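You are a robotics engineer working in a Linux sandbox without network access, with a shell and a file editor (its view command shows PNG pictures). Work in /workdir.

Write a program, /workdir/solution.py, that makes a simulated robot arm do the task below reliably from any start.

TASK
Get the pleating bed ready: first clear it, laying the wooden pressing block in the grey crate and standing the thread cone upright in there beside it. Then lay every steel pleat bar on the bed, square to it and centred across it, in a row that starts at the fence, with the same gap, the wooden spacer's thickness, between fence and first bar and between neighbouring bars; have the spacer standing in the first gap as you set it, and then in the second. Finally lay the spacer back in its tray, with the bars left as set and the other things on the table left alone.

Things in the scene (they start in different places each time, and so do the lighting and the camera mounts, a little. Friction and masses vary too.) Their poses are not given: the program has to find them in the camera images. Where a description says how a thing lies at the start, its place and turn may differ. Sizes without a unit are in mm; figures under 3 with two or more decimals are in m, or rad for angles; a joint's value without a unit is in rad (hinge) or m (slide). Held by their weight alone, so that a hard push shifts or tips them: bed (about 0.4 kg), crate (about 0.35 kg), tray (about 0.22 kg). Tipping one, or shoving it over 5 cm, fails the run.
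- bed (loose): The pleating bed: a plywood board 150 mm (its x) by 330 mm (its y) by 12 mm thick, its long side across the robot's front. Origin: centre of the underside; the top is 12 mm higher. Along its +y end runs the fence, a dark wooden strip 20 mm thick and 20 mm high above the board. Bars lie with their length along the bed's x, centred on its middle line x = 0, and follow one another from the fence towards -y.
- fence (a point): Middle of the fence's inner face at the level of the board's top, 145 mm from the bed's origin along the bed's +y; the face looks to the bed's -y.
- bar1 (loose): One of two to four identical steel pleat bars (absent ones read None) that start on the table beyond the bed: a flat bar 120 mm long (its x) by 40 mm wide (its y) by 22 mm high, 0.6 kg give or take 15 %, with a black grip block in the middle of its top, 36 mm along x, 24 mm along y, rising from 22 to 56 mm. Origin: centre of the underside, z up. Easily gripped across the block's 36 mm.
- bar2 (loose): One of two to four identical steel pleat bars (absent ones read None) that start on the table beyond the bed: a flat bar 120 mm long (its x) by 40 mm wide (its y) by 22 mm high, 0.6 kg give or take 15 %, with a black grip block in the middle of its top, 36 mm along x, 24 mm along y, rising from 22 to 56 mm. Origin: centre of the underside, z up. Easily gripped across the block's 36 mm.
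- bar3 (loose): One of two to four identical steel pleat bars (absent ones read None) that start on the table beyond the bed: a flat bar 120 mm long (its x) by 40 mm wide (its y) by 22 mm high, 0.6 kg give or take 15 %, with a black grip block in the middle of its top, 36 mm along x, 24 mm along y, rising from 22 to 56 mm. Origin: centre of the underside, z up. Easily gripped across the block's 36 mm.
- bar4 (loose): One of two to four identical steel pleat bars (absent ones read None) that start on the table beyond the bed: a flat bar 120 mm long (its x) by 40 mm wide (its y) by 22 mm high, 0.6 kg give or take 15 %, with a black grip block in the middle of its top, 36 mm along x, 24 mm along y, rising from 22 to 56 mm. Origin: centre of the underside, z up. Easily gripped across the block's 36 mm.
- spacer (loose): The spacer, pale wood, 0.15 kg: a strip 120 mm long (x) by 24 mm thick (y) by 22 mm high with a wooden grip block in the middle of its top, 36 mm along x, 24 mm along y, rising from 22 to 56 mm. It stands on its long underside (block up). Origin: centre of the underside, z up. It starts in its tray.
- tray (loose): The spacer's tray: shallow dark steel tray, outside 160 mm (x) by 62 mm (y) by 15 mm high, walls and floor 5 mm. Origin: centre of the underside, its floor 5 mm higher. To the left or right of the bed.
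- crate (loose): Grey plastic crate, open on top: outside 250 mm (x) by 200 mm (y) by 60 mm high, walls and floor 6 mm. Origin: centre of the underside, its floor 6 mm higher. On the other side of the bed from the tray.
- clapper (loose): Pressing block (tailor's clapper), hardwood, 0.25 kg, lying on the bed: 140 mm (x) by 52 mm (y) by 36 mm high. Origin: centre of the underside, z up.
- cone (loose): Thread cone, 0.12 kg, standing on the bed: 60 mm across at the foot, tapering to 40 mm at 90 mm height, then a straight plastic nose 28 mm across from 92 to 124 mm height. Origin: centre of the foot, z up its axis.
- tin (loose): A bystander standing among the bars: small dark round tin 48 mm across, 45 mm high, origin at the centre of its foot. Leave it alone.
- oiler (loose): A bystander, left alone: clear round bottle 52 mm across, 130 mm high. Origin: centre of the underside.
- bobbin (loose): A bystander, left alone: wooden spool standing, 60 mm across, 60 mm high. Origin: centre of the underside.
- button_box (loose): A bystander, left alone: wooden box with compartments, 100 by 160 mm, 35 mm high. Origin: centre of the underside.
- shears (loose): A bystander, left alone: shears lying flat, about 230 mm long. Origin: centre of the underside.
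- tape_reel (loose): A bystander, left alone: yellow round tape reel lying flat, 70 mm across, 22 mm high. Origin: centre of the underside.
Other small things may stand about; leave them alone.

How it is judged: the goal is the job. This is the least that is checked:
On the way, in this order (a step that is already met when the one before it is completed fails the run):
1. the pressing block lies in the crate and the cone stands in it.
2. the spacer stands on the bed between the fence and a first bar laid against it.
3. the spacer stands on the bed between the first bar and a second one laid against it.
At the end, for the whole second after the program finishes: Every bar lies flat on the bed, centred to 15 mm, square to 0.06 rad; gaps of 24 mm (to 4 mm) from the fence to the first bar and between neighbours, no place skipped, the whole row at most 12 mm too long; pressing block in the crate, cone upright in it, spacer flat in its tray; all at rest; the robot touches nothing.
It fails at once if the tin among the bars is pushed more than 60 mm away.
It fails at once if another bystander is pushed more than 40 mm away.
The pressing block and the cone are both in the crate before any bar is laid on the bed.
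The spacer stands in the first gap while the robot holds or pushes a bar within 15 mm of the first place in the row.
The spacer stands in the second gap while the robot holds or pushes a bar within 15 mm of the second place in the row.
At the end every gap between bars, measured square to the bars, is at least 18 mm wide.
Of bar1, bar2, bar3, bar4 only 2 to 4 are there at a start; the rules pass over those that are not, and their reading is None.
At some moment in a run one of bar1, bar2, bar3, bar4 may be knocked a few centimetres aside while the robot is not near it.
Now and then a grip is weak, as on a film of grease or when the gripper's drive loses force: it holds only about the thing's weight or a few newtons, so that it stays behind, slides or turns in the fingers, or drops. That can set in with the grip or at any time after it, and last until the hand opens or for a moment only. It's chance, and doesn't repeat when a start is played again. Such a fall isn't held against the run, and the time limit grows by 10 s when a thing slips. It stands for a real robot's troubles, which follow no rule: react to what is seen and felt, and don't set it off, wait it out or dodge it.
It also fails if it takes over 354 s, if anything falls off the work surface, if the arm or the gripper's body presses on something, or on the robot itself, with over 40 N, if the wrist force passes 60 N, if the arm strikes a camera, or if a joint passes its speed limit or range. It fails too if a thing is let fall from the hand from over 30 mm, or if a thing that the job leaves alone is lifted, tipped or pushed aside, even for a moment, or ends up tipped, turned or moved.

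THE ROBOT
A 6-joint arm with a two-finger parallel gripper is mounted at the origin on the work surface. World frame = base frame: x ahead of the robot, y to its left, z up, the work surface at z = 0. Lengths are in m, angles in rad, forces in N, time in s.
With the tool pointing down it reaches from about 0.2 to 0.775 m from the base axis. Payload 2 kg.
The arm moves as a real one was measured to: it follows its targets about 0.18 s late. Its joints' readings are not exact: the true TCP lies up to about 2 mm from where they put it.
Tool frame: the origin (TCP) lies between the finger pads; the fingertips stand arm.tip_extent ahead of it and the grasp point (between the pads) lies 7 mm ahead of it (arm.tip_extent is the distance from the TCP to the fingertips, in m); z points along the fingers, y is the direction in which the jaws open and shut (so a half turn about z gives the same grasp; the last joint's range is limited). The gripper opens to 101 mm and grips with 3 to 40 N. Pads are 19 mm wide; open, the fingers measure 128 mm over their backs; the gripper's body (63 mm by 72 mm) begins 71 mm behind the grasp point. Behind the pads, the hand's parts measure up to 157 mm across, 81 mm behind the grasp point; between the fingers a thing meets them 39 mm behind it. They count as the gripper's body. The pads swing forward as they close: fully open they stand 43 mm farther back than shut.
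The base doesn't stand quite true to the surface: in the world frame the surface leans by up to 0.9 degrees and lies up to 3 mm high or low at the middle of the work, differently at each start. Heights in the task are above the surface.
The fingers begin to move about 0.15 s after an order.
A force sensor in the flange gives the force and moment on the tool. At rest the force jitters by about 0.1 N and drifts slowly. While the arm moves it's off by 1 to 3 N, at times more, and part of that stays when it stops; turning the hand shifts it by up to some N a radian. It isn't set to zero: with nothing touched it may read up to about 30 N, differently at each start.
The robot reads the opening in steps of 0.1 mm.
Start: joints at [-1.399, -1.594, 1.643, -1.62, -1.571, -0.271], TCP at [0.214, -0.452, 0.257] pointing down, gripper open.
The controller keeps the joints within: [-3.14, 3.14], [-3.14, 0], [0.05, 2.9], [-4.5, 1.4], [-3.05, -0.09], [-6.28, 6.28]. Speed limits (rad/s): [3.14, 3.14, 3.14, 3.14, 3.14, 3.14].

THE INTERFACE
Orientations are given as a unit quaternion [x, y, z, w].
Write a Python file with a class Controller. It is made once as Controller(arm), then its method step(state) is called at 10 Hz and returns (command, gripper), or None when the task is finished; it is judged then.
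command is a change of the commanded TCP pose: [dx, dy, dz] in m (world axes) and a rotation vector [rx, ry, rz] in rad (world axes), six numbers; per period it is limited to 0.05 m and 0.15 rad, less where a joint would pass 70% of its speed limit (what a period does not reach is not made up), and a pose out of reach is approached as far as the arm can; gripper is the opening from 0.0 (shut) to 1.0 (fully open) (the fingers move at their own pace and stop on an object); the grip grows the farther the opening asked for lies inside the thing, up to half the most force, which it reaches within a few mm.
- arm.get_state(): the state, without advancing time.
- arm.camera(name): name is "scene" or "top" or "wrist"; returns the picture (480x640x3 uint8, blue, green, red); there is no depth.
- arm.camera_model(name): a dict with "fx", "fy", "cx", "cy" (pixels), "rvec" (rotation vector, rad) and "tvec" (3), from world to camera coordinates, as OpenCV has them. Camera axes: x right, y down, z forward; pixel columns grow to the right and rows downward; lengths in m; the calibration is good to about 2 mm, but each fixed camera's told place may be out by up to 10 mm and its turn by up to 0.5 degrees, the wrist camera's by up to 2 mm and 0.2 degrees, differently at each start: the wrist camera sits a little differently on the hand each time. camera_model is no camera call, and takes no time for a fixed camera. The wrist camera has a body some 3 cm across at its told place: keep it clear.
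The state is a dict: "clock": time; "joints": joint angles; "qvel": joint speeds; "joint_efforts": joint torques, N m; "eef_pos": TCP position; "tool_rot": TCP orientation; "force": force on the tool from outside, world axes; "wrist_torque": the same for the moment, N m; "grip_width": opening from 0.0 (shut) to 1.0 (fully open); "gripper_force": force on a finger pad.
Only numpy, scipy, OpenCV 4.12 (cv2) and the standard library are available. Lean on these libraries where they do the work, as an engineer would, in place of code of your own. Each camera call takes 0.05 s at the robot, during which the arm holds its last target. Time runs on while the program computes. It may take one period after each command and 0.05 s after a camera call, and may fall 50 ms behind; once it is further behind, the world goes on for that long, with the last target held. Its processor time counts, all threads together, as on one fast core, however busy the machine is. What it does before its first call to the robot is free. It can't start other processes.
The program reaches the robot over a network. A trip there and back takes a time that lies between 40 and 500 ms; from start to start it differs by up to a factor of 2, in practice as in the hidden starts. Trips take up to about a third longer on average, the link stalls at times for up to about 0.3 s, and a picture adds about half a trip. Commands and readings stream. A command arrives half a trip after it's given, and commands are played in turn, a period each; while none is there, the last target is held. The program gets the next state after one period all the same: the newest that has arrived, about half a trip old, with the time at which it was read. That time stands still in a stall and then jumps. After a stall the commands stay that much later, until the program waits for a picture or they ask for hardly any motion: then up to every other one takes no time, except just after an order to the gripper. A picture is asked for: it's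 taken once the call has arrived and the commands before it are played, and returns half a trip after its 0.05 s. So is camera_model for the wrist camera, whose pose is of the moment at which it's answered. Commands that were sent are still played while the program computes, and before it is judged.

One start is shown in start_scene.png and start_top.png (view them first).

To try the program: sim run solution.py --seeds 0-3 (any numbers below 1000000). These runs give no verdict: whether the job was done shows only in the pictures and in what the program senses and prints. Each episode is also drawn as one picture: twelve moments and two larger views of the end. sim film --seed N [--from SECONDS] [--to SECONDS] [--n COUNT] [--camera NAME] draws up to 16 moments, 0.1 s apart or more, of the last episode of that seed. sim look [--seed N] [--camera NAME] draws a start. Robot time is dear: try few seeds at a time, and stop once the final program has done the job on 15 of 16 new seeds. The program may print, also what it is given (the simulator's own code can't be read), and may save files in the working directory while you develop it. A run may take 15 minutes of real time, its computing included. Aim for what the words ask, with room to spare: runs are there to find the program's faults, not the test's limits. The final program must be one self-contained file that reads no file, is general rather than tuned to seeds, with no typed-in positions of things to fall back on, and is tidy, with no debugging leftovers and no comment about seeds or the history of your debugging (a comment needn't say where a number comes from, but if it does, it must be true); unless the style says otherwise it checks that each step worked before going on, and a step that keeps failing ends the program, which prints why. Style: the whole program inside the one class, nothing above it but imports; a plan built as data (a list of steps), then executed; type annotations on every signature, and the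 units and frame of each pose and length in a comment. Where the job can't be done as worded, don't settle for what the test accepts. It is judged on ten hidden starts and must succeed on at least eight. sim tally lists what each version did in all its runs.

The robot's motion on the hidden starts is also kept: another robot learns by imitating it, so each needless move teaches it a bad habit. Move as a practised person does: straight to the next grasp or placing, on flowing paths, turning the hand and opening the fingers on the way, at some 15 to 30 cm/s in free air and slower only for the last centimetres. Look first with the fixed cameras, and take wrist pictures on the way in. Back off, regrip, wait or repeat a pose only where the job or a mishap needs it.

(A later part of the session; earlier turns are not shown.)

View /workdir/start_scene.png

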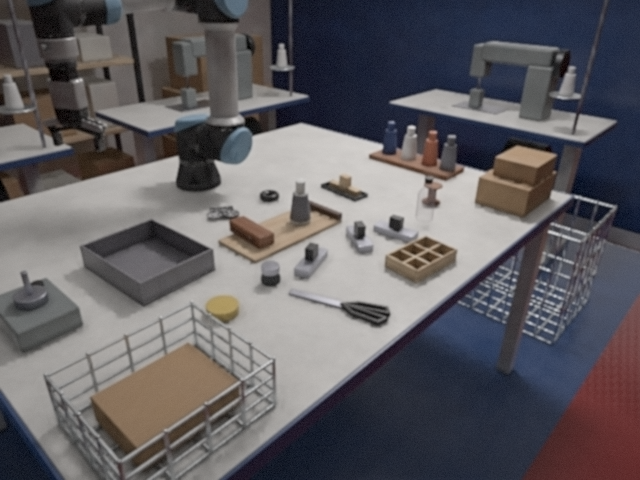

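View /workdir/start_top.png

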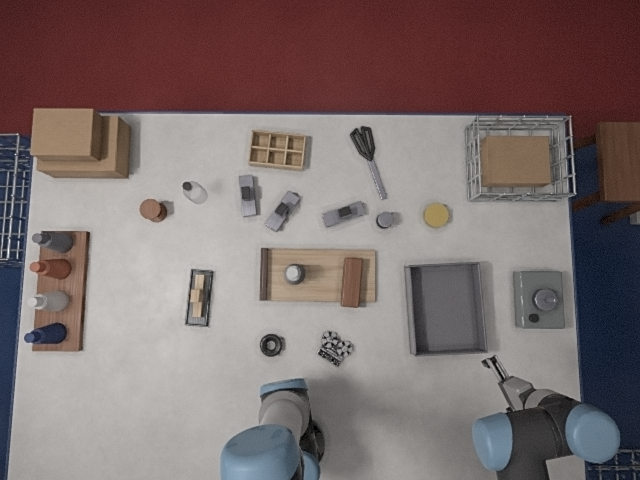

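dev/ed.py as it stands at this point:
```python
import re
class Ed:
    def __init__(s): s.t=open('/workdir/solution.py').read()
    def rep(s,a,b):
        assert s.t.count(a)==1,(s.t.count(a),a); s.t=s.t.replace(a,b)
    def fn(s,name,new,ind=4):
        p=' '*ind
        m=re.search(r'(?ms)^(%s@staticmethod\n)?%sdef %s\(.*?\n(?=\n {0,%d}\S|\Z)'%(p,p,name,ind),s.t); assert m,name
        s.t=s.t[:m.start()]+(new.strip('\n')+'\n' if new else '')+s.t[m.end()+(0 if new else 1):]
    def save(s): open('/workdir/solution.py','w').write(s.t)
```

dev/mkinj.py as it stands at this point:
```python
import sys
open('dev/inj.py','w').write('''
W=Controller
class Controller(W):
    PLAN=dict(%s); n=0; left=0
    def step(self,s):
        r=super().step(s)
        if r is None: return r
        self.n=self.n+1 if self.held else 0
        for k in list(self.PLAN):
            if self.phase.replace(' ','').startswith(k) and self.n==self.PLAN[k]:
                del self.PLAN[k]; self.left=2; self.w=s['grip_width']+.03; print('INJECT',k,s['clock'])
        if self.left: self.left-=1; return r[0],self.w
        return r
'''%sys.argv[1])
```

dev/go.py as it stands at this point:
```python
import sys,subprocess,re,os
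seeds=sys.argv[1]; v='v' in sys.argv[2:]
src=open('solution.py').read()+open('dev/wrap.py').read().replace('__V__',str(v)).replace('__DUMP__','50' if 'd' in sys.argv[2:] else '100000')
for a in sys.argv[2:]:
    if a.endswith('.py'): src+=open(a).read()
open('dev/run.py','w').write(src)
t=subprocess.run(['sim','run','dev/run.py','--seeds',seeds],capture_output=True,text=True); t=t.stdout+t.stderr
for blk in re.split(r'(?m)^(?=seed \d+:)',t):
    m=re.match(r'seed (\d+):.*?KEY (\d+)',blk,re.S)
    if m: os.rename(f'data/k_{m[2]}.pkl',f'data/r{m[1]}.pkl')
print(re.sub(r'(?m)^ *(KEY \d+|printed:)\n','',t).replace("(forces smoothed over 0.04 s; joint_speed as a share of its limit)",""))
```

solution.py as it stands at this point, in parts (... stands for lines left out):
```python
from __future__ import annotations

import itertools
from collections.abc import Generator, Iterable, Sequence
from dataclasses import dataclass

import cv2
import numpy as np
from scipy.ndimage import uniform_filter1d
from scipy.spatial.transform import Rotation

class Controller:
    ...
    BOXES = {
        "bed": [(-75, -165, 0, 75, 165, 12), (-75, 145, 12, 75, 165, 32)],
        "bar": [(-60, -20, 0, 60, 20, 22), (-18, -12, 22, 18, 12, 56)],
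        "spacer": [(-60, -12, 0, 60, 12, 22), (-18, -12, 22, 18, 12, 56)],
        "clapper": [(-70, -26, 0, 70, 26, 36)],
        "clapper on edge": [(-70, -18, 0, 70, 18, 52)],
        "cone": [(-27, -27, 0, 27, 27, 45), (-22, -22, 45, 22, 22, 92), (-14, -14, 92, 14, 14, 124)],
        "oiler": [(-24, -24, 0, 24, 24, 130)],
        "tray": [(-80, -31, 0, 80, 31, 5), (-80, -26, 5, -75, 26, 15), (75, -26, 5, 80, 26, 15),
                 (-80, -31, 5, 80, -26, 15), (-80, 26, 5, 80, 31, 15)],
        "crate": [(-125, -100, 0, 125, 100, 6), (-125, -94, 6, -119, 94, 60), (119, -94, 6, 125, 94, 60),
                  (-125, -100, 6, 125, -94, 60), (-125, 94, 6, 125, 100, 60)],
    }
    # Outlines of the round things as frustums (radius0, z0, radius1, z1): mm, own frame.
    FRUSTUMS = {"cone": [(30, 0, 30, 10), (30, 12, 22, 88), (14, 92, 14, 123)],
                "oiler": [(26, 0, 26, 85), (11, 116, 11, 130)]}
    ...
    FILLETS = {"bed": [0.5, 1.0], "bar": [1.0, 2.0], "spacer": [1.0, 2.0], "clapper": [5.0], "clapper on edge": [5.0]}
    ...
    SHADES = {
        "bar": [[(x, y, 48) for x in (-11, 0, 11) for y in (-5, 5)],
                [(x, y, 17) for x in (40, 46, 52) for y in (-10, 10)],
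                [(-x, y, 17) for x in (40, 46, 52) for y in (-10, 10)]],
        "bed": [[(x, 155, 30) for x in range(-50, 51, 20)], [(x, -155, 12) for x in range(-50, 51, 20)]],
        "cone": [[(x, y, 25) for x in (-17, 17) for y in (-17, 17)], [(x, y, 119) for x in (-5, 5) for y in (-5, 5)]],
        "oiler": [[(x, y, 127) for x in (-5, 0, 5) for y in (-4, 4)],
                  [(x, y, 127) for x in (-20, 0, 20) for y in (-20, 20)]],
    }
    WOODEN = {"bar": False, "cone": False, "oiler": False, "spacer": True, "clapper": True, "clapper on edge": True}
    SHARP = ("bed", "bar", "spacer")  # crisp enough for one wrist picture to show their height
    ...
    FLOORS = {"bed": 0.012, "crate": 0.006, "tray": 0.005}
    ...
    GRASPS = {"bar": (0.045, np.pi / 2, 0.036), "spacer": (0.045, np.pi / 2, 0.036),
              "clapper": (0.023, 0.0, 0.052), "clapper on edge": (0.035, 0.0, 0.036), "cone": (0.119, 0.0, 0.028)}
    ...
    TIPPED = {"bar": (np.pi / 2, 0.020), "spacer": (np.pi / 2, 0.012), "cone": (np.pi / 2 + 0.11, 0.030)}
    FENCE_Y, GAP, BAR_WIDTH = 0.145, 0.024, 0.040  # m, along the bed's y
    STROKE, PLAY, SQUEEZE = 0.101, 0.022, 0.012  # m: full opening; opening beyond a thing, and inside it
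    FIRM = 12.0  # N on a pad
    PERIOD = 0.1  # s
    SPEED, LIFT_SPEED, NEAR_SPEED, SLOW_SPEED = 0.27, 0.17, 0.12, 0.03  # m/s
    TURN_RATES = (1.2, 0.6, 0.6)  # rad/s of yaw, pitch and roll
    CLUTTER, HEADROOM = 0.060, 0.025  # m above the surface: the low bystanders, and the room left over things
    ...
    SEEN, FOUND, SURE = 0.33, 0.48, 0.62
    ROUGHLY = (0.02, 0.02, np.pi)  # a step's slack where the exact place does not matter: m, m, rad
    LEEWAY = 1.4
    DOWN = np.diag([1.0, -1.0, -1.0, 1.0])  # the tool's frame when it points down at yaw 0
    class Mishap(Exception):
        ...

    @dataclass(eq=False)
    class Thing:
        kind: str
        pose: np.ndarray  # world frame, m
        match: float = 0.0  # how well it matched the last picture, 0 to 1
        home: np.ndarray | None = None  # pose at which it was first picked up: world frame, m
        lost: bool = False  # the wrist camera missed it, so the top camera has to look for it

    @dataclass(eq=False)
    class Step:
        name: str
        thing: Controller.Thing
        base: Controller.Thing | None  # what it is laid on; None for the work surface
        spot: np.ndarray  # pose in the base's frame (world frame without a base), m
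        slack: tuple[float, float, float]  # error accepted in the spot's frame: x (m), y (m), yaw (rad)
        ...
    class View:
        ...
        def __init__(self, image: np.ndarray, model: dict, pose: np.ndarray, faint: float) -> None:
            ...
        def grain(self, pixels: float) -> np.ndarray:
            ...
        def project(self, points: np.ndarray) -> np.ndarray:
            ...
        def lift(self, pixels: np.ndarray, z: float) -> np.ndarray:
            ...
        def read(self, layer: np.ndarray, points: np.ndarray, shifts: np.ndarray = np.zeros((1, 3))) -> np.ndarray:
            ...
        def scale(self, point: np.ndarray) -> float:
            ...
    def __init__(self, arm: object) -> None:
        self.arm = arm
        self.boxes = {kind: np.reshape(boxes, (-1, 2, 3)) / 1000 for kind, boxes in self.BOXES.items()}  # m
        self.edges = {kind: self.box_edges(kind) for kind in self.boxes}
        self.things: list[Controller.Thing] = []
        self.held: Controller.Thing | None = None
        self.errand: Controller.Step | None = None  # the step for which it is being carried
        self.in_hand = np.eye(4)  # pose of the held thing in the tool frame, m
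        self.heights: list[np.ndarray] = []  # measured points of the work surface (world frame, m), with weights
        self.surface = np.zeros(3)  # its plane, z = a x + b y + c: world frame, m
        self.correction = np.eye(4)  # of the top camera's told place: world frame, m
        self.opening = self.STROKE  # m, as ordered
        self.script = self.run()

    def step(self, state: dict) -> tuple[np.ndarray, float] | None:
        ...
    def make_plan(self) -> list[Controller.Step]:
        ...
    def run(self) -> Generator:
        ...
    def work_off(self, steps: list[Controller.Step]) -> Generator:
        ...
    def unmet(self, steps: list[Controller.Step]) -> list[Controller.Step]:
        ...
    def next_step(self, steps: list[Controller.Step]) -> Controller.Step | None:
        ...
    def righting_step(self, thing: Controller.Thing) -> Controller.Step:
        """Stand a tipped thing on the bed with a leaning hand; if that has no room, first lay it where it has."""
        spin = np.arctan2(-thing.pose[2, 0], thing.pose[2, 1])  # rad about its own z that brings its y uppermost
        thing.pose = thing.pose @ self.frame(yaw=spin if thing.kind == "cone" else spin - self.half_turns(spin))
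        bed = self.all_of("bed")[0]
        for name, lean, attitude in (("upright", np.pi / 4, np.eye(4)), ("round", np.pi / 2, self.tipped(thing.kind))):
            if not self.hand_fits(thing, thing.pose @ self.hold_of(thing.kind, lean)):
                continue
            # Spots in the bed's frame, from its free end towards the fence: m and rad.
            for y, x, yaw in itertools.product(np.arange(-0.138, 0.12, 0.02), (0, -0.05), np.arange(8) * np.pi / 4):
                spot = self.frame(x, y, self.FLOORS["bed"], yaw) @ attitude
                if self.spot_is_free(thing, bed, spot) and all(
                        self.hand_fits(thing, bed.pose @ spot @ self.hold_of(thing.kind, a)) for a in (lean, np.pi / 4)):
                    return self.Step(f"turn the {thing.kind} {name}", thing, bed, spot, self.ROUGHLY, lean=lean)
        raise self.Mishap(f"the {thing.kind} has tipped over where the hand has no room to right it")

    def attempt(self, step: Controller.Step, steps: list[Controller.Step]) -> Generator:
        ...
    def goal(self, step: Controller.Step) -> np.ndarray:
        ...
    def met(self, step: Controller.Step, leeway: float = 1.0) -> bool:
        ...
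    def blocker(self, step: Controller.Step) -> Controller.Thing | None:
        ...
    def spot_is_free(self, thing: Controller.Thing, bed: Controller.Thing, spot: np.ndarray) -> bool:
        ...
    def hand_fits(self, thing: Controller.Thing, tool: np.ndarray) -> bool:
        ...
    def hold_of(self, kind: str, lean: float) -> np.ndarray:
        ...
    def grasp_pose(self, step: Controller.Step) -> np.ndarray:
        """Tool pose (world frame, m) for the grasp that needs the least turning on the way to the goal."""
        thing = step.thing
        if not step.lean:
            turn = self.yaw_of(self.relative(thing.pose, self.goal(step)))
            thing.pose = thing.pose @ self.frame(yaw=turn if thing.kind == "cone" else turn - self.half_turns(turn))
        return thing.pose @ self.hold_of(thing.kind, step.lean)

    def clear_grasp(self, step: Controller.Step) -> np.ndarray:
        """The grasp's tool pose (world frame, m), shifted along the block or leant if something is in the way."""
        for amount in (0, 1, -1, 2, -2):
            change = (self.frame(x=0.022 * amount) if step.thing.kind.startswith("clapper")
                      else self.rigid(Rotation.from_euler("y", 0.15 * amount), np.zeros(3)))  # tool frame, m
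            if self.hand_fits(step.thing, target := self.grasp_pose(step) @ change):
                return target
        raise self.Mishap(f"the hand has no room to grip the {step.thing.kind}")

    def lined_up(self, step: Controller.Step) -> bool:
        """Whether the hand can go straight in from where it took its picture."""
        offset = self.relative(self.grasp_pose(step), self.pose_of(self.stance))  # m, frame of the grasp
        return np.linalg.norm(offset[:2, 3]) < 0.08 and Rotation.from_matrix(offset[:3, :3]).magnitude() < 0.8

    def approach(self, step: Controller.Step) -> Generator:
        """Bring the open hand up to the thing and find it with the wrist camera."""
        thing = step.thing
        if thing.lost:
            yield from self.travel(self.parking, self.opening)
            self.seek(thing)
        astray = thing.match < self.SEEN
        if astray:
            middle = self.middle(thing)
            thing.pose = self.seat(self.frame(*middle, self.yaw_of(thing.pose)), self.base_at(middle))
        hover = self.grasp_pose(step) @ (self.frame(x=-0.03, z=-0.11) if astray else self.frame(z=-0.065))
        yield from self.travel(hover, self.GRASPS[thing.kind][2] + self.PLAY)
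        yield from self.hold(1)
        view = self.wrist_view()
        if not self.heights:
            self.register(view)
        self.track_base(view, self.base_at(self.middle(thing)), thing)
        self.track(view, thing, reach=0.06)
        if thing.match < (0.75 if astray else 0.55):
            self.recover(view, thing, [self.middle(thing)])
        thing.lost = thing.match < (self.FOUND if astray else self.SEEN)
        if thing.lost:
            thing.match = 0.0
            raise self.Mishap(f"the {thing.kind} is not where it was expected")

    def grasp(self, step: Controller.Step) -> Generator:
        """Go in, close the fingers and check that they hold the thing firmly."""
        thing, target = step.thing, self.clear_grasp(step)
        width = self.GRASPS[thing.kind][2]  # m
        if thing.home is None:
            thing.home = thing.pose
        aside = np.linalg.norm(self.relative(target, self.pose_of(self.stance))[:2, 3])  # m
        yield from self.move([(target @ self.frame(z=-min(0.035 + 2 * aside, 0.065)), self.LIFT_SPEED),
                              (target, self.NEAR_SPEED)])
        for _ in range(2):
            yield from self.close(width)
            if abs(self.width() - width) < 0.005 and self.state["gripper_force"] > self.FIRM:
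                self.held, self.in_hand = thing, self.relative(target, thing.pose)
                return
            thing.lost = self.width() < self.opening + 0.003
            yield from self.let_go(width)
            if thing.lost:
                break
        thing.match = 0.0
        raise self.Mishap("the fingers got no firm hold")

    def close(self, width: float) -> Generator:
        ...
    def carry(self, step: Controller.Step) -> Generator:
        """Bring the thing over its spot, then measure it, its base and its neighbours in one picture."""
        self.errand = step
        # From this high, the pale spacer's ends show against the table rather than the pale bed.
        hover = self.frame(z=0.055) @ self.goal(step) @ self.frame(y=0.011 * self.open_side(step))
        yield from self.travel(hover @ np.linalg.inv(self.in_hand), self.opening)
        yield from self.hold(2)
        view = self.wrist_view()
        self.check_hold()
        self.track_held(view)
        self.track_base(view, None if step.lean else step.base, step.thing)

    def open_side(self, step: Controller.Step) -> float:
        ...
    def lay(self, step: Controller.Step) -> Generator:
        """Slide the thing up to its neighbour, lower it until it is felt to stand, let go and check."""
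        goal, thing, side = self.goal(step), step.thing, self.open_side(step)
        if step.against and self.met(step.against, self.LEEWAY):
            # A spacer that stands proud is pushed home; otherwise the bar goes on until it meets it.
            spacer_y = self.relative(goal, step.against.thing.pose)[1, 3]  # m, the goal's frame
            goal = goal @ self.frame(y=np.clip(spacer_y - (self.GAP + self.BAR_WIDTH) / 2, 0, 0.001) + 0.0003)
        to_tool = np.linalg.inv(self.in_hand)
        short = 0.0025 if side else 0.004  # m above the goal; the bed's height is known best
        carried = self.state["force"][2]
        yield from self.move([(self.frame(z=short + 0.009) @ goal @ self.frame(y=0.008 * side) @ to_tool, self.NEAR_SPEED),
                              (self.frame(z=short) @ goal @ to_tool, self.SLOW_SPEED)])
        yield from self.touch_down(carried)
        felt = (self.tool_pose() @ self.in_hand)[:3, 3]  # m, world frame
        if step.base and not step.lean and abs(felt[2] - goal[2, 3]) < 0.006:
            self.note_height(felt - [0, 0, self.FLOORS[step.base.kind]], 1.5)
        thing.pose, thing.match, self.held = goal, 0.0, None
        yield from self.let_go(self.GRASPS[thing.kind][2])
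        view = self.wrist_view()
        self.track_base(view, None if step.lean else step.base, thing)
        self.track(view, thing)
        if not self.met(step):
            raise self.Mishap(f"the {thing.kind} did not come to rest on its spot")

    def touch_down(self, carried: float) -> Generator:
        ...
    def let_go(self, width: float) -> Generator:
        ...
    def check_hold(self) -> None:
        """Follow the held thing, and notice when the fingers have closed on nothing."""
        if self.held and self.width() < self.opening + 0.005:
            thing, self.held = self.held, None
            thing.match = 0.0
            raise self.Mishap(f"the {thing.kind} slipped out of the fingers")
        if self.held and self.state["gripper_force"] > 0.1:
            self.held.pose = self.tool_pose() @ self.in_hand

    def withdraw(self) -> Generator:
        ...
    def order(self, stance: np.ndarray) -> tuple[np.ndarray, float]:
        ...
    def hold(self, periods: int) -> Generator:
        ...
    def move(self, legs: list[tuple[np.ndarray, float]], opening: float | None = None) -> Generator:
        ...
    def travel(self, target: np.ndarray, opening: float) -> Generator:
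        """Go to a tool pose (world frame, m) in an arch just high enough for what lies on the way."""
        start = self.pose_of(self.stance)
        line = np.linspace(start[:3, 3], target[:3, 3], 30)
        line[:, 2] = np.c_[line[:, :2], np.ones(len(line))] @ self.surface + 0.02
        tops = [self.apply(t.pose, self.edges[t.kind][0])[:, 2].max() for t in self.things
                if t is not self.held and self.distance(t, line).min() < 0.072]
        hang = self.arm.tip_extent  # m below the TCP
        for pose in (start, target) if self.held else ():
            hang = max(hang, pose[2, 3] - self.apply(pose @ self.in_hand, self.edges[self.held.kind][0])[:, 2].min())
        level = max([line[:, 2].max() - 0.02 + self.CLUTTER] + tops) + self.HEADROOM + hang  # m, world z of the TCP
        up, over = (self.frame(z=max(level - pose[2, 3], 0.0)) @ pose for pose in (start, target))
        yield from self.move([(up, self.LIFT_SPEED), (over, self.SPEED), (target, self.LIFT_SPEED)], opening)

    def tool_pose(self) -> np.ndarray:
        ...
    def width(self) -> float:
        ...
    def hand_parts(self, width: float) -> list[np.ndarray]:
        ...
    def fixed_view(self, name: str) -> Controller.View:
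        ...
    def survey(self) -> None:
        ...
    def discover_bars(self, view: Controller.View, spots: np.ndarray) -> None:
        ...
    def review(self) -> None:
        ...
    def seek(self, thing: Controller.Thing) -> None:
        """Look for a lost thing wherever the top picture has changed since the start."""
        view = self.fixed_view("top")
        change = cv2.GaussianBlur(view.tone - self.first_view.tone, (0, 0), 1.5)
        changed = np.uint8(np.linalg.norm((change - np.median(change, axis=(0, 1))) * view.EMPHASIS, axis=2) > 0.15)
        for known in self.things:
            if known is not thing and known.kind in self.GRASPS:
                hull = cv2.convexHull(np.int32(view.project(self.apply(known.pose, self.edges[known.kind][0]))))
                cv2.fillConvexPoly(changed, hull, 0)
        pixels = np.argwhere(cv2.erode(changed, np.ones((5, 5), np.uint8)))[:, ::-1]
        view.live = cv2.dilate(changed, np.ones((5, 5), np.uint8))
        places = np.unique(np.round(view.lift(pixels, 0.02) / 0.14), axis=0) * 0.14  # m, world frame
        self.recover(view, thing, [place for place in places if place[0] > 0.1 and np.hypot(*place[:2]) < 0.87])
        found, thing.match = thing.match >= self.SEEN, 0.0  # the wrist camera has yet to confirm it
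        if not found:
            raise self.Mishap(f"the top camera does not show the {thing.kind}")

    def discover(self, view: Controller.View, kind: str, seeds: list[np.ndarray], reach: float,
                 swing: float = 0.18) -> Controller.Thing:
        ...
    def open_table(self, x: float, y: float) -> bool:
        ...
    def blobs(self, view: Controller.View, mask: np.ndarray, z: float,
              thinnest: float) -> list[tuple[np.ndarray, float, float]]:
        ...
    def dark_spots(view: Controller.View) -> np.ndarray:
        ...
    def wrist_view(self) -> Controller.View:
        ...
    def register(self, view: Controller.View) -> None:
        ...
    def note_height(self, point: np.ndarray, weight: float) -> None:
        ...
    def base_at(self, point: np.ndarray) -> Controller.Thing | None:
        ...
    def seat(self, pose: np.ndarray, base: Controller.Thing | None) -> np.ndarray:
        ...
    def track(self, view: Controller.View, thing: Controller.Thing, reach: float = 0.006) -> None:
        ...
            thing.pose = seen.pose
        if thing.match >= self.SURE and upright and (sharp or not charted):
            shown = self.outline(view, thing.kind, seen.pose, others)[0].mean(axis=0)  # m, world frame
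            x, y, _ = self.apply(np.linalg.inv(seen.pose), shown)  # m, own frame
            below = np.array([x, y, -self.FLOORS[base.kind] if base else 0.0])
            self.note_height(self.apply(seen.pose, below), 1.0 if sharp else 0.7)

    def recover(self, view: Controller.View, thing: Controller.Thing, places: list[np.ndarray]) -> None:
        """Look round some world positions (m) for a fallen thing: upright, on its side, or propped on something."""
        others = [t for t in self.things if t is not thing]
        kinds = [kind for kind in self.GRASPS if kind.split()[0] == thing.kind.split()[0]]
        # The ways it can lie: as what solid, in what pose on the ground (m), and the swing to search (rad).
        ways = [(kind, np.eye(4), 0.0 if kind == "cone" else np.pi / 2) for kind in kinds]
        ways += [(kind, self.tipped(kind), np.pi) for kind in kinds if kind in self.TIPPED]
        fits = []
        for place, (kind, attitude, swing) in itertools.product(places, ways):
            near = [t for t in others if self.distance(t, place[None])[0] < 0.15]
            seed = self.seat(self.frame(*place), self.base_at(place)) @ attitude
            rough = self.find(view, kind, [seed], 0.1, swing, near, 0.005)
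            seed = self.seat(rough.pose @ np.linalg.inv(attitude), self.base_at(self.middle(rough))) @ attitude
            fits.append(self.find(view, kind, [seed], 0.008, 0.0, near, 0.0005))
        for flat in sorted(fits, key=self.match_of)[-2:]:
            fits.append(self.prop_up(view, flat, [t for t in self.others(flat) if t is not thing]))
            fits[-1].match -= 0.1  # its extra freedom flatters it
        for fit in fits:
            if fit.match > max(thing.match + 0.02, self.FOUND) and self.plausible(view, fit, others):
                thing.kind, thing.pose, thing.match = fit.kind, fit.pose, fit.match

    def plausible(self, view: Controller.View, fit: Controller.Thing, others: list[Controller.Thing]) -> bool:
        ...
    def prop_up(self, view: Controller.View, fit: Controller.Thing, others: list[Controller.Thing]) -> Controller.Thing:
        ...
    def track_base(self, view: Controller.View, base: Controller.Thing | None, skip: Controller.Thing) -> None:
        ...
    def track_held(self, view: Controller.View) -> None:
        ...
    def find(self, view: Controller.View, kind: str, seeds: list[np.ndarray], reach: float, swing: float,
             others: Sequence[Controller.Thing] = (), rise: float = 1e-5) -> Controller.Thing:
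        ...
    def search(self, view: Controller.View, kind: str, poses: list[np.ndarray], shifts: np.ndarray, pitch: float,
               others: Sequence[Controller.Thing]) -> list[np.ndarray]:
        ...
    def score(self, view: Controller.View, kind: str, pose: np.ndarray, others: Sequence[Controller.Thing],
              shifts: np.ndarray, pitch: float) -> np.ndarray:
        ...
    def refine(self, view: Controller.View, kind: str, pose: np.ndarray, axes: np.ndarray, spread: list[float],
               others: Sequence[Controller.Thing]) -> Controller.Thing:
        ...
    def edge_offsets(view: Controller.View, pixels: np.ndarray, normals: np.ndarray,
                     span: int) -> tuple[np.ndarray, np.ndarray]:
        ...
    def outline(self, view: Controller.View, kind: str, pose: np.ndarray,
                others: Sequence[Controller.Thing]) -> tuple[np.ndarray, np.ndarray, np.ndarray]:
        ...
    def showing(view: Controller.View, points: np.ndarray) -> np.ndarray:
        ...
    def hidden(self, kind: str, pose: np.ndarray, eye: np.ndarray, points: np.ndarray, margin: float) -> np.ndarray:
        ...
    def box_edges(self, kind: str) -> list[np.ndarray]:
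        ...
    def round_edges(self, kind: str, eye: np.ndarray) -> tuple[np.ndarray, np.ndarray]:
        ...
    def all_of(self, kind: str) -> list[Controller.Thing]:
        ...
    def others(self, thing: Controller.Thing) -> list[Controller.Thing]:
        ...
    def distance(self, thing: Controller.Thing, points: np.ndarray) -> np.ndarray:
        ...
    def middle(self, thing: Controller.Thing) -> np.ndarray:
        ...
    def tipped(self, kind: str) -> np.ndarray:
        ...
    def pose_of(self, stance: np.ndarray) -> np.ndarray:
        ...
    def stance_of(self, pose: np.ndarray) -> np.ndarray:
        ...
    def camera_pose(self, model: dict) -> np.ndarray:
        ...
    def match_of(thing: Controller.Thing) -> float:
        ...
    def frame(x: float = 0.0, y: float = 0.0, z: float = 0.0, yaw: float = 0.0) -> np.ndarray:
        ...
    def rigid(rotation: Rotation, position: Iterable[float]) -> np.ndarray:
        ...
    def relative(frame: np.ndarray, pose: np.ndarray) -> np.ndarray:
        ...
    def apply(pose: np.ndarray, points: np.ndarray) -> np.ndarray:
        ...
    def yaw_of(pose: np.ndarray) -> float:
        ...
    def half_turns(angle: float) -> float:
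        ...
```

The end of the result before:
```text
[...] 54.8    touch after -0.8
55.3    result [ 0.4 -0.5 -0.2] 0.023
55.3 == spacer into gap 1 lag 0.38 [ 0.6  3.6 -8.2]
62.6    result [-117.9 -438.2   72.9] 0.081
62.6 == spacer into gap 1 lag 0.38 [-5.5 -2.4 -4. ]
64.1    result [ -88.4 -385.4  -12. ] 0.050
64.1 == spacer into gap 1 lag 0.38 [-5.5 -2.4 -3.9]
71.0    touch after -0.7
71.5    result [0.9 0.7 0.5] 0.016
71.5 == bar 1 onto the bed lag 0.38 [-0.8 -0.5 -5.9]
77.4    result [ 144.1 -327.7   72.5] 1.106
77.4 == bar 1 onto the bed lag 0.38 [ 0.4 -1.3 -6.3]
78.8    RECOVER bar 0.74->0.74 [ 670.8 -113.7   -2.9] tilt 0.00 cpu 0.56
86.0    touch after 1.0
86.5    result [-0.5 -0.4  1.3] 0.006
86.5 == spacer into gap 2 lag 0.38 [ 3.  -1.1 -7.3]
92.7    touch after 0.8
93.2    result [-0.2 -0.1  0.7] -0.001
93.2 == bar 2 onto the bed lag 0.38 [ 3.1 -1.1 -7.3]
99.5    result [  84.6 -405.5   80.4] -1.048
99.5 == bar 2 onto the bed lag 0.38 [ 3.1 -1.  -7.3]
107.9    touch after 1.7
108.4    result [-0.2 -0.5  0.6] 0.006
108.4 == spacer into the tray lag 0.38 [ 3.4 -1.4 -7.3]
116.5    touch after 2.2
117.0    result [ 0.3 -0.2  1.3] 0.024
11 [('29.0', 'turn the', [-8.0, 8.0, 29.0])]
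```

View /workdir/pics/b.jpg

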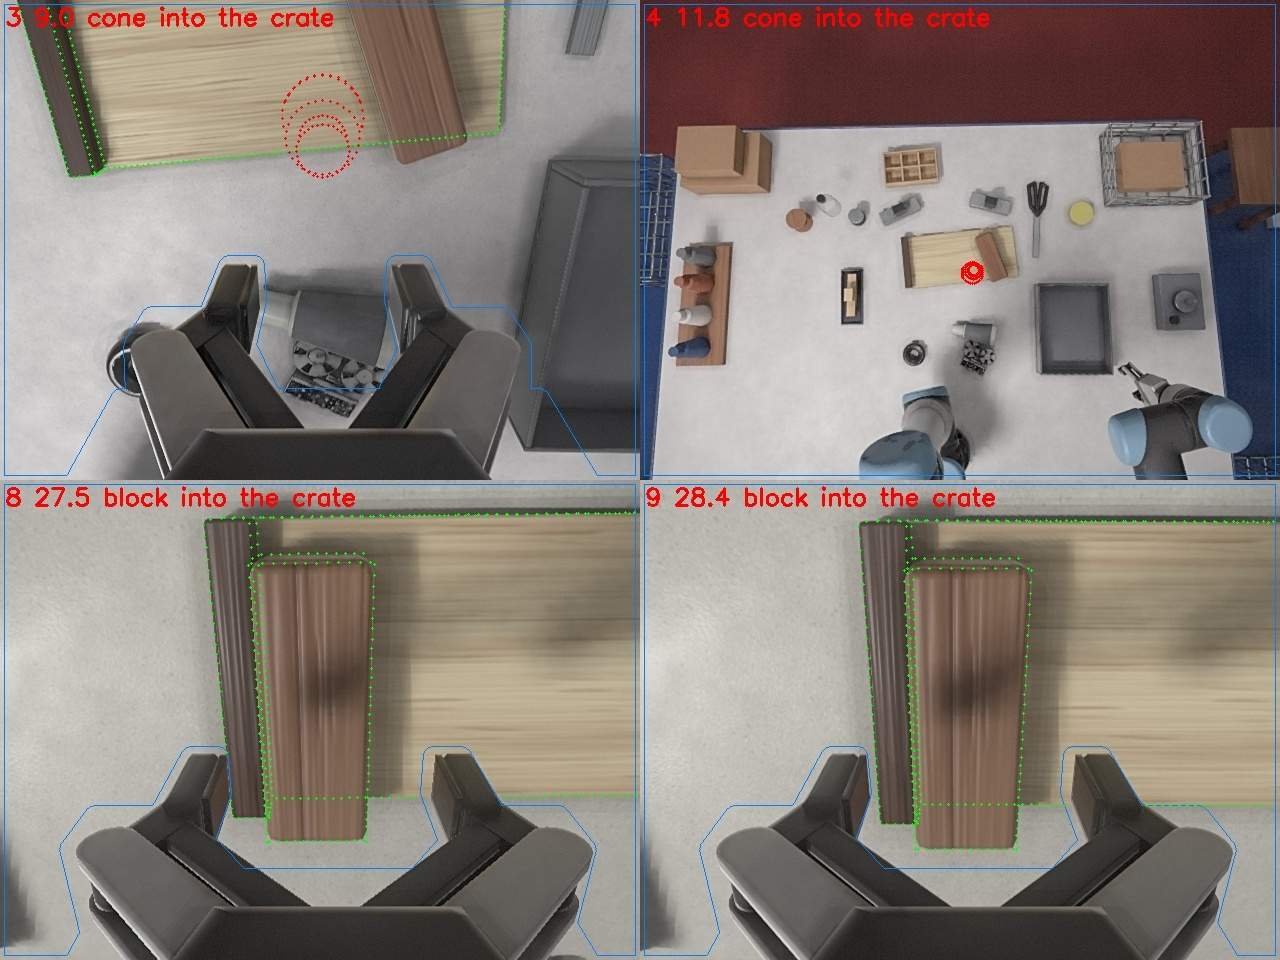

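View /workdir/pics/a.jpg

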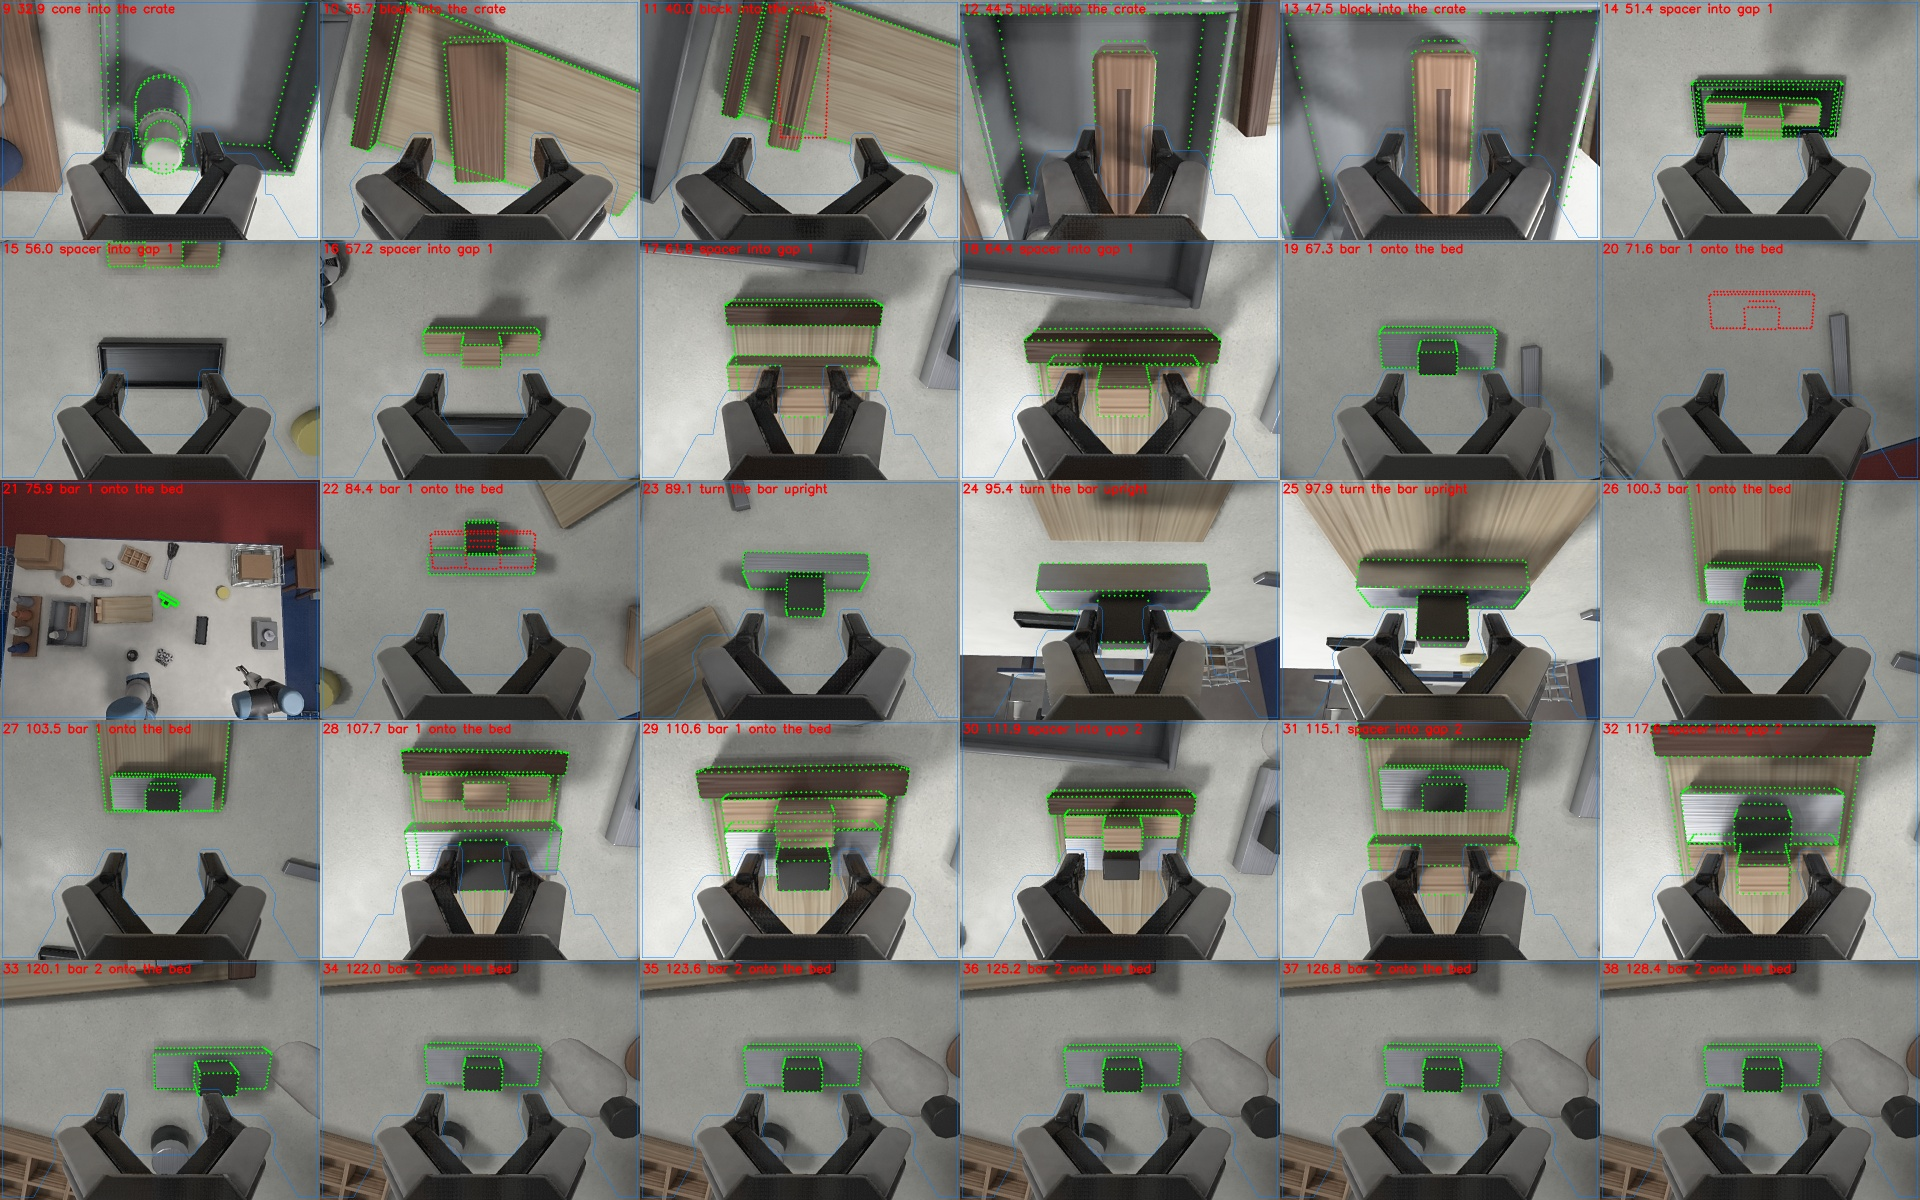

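```bash
cd /workdir; cat > dev/e11.py <<'E'
from ed import Ed
e=Ed()
e.rep('"oiler": [(-24, -24, 0, 24, 24, 130)]','"oiler": [(-21, -21, 0, 21, 21, 105), (-12, -12, 105, 12, 12, 130)]')
e.rep("self.distance(t, line).min() < 0.072","self.distance(t, line).min() < 0.075")
e.fn('hand_fits','''
    def room(self, thing: Controller.Thing, tool: np.ndarray) -> float:
        """Clearance (m) of the open hand at a tool pose (world frame, m) from all but this thing."""
        wrist = self.apply(tool, np.array([0, 0, -0.32]))  # m, world frame
        if tool[2, 2] > -0.9 and not (0.32 < np.hypot(*wrist[:2]) < 0.8 and wrist[0] > 0.1):
            return -np.inf  # the arm cannot lean the hand that way here
        fingers = np.vstack(self.hand_parts(self.GRASPS[thing.kind][2] + self.PLAY))  # m, tool frame
        body = np.mgrid[-0.032:0.032:3j, -0.036:0.036:5j, -0.2:-0.064:8j].reshape(3, -1).T  # m, tool frame
        camera = self.mount[:3, 3] + 0.025 * np.vstack([np.eye(3), -np.eye(3)])  # m, tool frame
        points = self.apply(tool, np.vstack([fingers, body, camera]))
        return min(self.distance(t, points).min() for t in self.things if t is not thing)
''')
e.rep("if not self.hand_fits(thing, thing.pose @ self.hold_of(thing.kind, lean)):","if self.room(thing, thing.pose @ self.hold_of(thing.kind, lean)) < 0:")
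e.rep("self.hand_fits(thing, bed.pose @ spot @ self.hold_of(thing.kind, a)) for","self.room(thing, bed.pose @ spot @ self.hold_of(thing.kind, a)) > 0 for")
e.fn('clear_grasp','''
    def clear_grasp(self, step: Controller.Step) -> np.ndarray:
        """The grasp's tool pose (world frame, m); shifted on the block, or else leant, if something is in the way."""
        if step.thing.kind.startswith("clapper"):  # changes in the tool frame, m and rad
            changes = [self.frame(x, 0, z) for x in (0, 0.022, -0.022, 0.044, -0.044) for z in (0, -0.015)]
        else:
            changes = [self.rigid(Rotation.from_euler("y", a), np.zeros(3)) for a in (0, 0.15, -0.15, 0.3, -0.3)]
        targets = [self.grasp_pose(step) @ change for change in changes]
        rooms = np.minimum([self.room(step.thing, target) for target in targets], 0.003)  # m; more is no better
        if rooms.max() < -0.003 and step.thing.kind != "bar":  # at a bar the fingers stay within its own length
            raise self.Mishap(f"the hand has no room to grip the {step.thing.kind}")
        return targets[np.argmax(rooms) if rooms.max() > 0 else 0]
''')
e.rep('''        astray = thing.match < self.SEEN
        if astray:
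            middle = self.middle(thing)
''','''        astray, back = thing.match < self.SEEN, 0.065  # m from the grasp to where the picture is taken
        if astray:  # look from higher up, unless it has merely stayed behind
            middle = self.middle(thing)
            back = 0.1 if np.linalg.norm(middle[:2] - self.gripped_at[:2]) < 0.02 else 0.19
''')
e.rep('''        hover = self.grasp_pose(step) @ (self.frame(x=-0.03, z=-0.11) if astray else self.frame(z=-0.065))
        yield from self.travel(hover, self''','''        yield from self.travel(self.grasp_pose(step) @ self.frame(z=-back), self''')
e.rep("        self.in_hand = np.eye(4)","        self.gripped_at = np.zeros(3)  # TCP at the last grasp: world frame, m\n        self.in_hand = np.eye(4)")
e.rep("self.held, self.in_hand = thing, self.relative(target, thing.pose)","self.held, self.in_hand, self.gripped_at = thing, self.relative(target, thing.pose), target[:3, 3]")
e.rep('''            thing, self.held = self.held, None
            thing.match = 0.0
''','''            thing, self.held = self.held, None
            velocity = (self.stance[:2] - self.state["eef_pos"][:2]) / self.lag  # m/s, world frame
            thing.pose, thing.match = self.frame(*0.15 * velocity) @ thing.pose, 0.0  # it flies on as it falls
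''')
e.rep('''            thing.match = 0.0
            raise self.Mishap(f"the {thing.kind} is not where''','''            thing.match = 0.0
            thing.missed_at.append(self.middle(thing))
            raise self.Mishap(f"the {thing.kind} is not where''')
e.rep("so the top camera has to look for it\n","so the top camera has to look for it\n        missed_at: list[np.ndarray] = field(default_factory=list)  # where it was not: world frame, m\n")
e.rep("import dataclass","import dataclass, field")
e.rep("        pixels = np.argwhere(cv2.erode","        for place in thing.missed_at:\n            cv2.circle(changed, np.int32(view.project(place)).tolist(), round(0.04 * view.scale(place)), 0, -1)\n        pixels = np.argwhere(cv2.erode")
e.rep('''        self.recover(view, thing, [place for place in places if place[0] > 0.1 and np.hypot(*place[:2]) < 0.87])
        found, thing.match = thing.match >= self.SEEN, 0.0  # the wrist camera has yet to confirm it
''','''        # Even a poor match is worth a look with the wrist camera, which has to confirm it in any case.
        self.recover(view, thing, [p for p in places if p[0] > 0.1 and np.hypot(*p[:2]) < 0.87], 0.2)
        found, thing.match = thing.match > 0, 0.0
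''')
e.rep("places: list[np.ndarray]) -> None:","places: list[np.ndarray], least: float) -> None:")
e.rep("max(thing.match + 0.02, self.FOUND)","max(thing.match + 0.02, least)")
e.rep("[self.middle(thing)])","[self.middle(thing)], self.FOUND)")
e.rep('''        view = self.wrist_view()
        self.track_base(view, None if step.lean else step.base, thing)
''','''        if step.lean:  # the look before the next grasp checks it
            thing.match = self.SURE
            return
        view = self.wrist_view()
        self.track_base(view, step.base, thing)
''')
e.rep("0.0025 if side else 0.004  # m above the goal; the bed's height is known best","0.0025 if side else 0.008 if step.lean else 0.004  # m above the goal, by how well heights are known")
e.rep("        if thing.home is None:\n","        thing.missed_at.clear()\n        if thing.home is None:\n")
e.save()
E
(cd dev; python3 e11.py); cat > dev/knock.py <<'E'

W=Controller
class Controller(W):
    KN={'bar 3':(.022,-.012,.2),'bar 4':(-.01,-.03,-.25)}
    def lay(self,step):
        k=self.KN.pop(step.name[:5],None)
        if not k: yield from super().lay(step); return
        spot=step.spot; step.spot=spot@self.frame(k[0],k[1],0,k[2]); print('FAKE KNOCK',step.name)
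        try: yield from super().lay(step)
        finally: step.spot=spot; step.thing.pose=self.goal(step)
E
python3 dev/mkinj.py "cone=11,block=9,spacerintogap2=7,bar1=14"; python3 dev/go.py 1,9 dev/inj.py; python3 dev/go.py 14 dev/knock.py;  python3 dev/go.py 8
```

```text
seed 1: ran (101.52 s, 54.5 s of it while the program computed)
  peaks : {'wrist_N': 2.43, 'joint_speed': 0.66}
    INJECT cone 7.125
    7.7 s, cone into the crate: the cone slipped out of the fingers.
    9.1 s, cone into the crate: the cone is not where it was expected.
    17.5 s, cone into the crate: the cone is not where it was expected.
    25.8 s, cone into the crate: the cone is not where it was expected.
    34.6 s, cone into the crate: the cone is not where it was expected.
    42.7 s, cone into the crate: the cone is not where it was expected.
    52.6 s, cone into the crate: the cone is not where it was expected.
    61.8 s, cone into the crate: the cone is not where it was expected.
    70.8 s, cone into the crate: the cone is not where it was expected.
    79.8 s, cone into the crate: the cone is not where it was expected.
    89.3 s, cone into the crate: the cone is not where it was expected.
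    99.4 s, cone into the crate: the cone is not where it was expected.
    Stopped: 'cone into the crate' keeps failing.
seed 9: ran (94.79 s, 6.05 s of it while the program computed)
  peaks : {'wrist_N': 16.03, 'joint_speed': 0.47}
    INJECT cone 6.7833
    7.4 s, cone into the crate: the cone slipped out of the fingers.
    12.7 s, cone into the crate: the fingers got no firm hold.
    INJECT block 28.1833
    28.8 s, block into the crate: the clapper slipped out of the fingers.
    INJECT bar1 52.95
    53.5 s, bar 1 onto the bed: the bar slipped out of the fingers.
    INJECT spacerintogap2 65.2167
    65.8 s, spacer into gap 2: the spacer slipped out of the fingers.
       wrist gaps [24.6 23.5] x [0.8 0.4] yaw [-0.003 -0.002]
       top gaps [23.9 23.7] [0.85 0.73 0.74 0.73 0.75]
    Done: the bed is ready.
seed 1 drawn, picture: /workdir/pics/film_73_1.png
seed 9 drawn, picture: /workdir/pics/film_73_9.png
2 run

seed 14: ran (133.92 s, 7.58 s of it while the program computed)
  peaks : {'wrist_N': 17.12, 'joint_speed': 0.48}
    66.3 s, bar 3 onto the bed: the bar slipped out of the fingers.
    FAKE KNOCK bar 3 onto the bed
    82.4 s, bar 4 onto the bed: the place is not as it was left.
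    FAKE KNOCK bar 4 onto the bed
       wrist gaps [21.8 23.8 23.9 23.7] x [ 1.1 -6.2  1.7  0.6] yaw [-0.023 -0.014 -0.005  0.005]
       top gaps [20.2 24.  23.1 23. ] [0.86 0.77 0.77 0.8  0.8  0.8  0.8  0.78 0.79]
    Done: the bed is ready.
seed 14 drawn, picture: /workdir/pics/film_74_14.png
1 run

seed 8: ran (77.15 s, 3.15 s of it while the program computed)
  peaks : {'wrist_N': 13.15, 'joint_speed': 0.38}
    17.8 s, block into the crate: the clapper slipped out of the fingers.
       wrist gaps [24.1 25.8] x [-0.1  0.1] yaw [-0.013  0.001]
       top gaps [22.3 23.7] [0.88 0.82 0.82 0.81 0.81]
    Done: the bed is ready.
seed 8 drawn, picture: /workdir/pics/film_75_8.png
1 run
```

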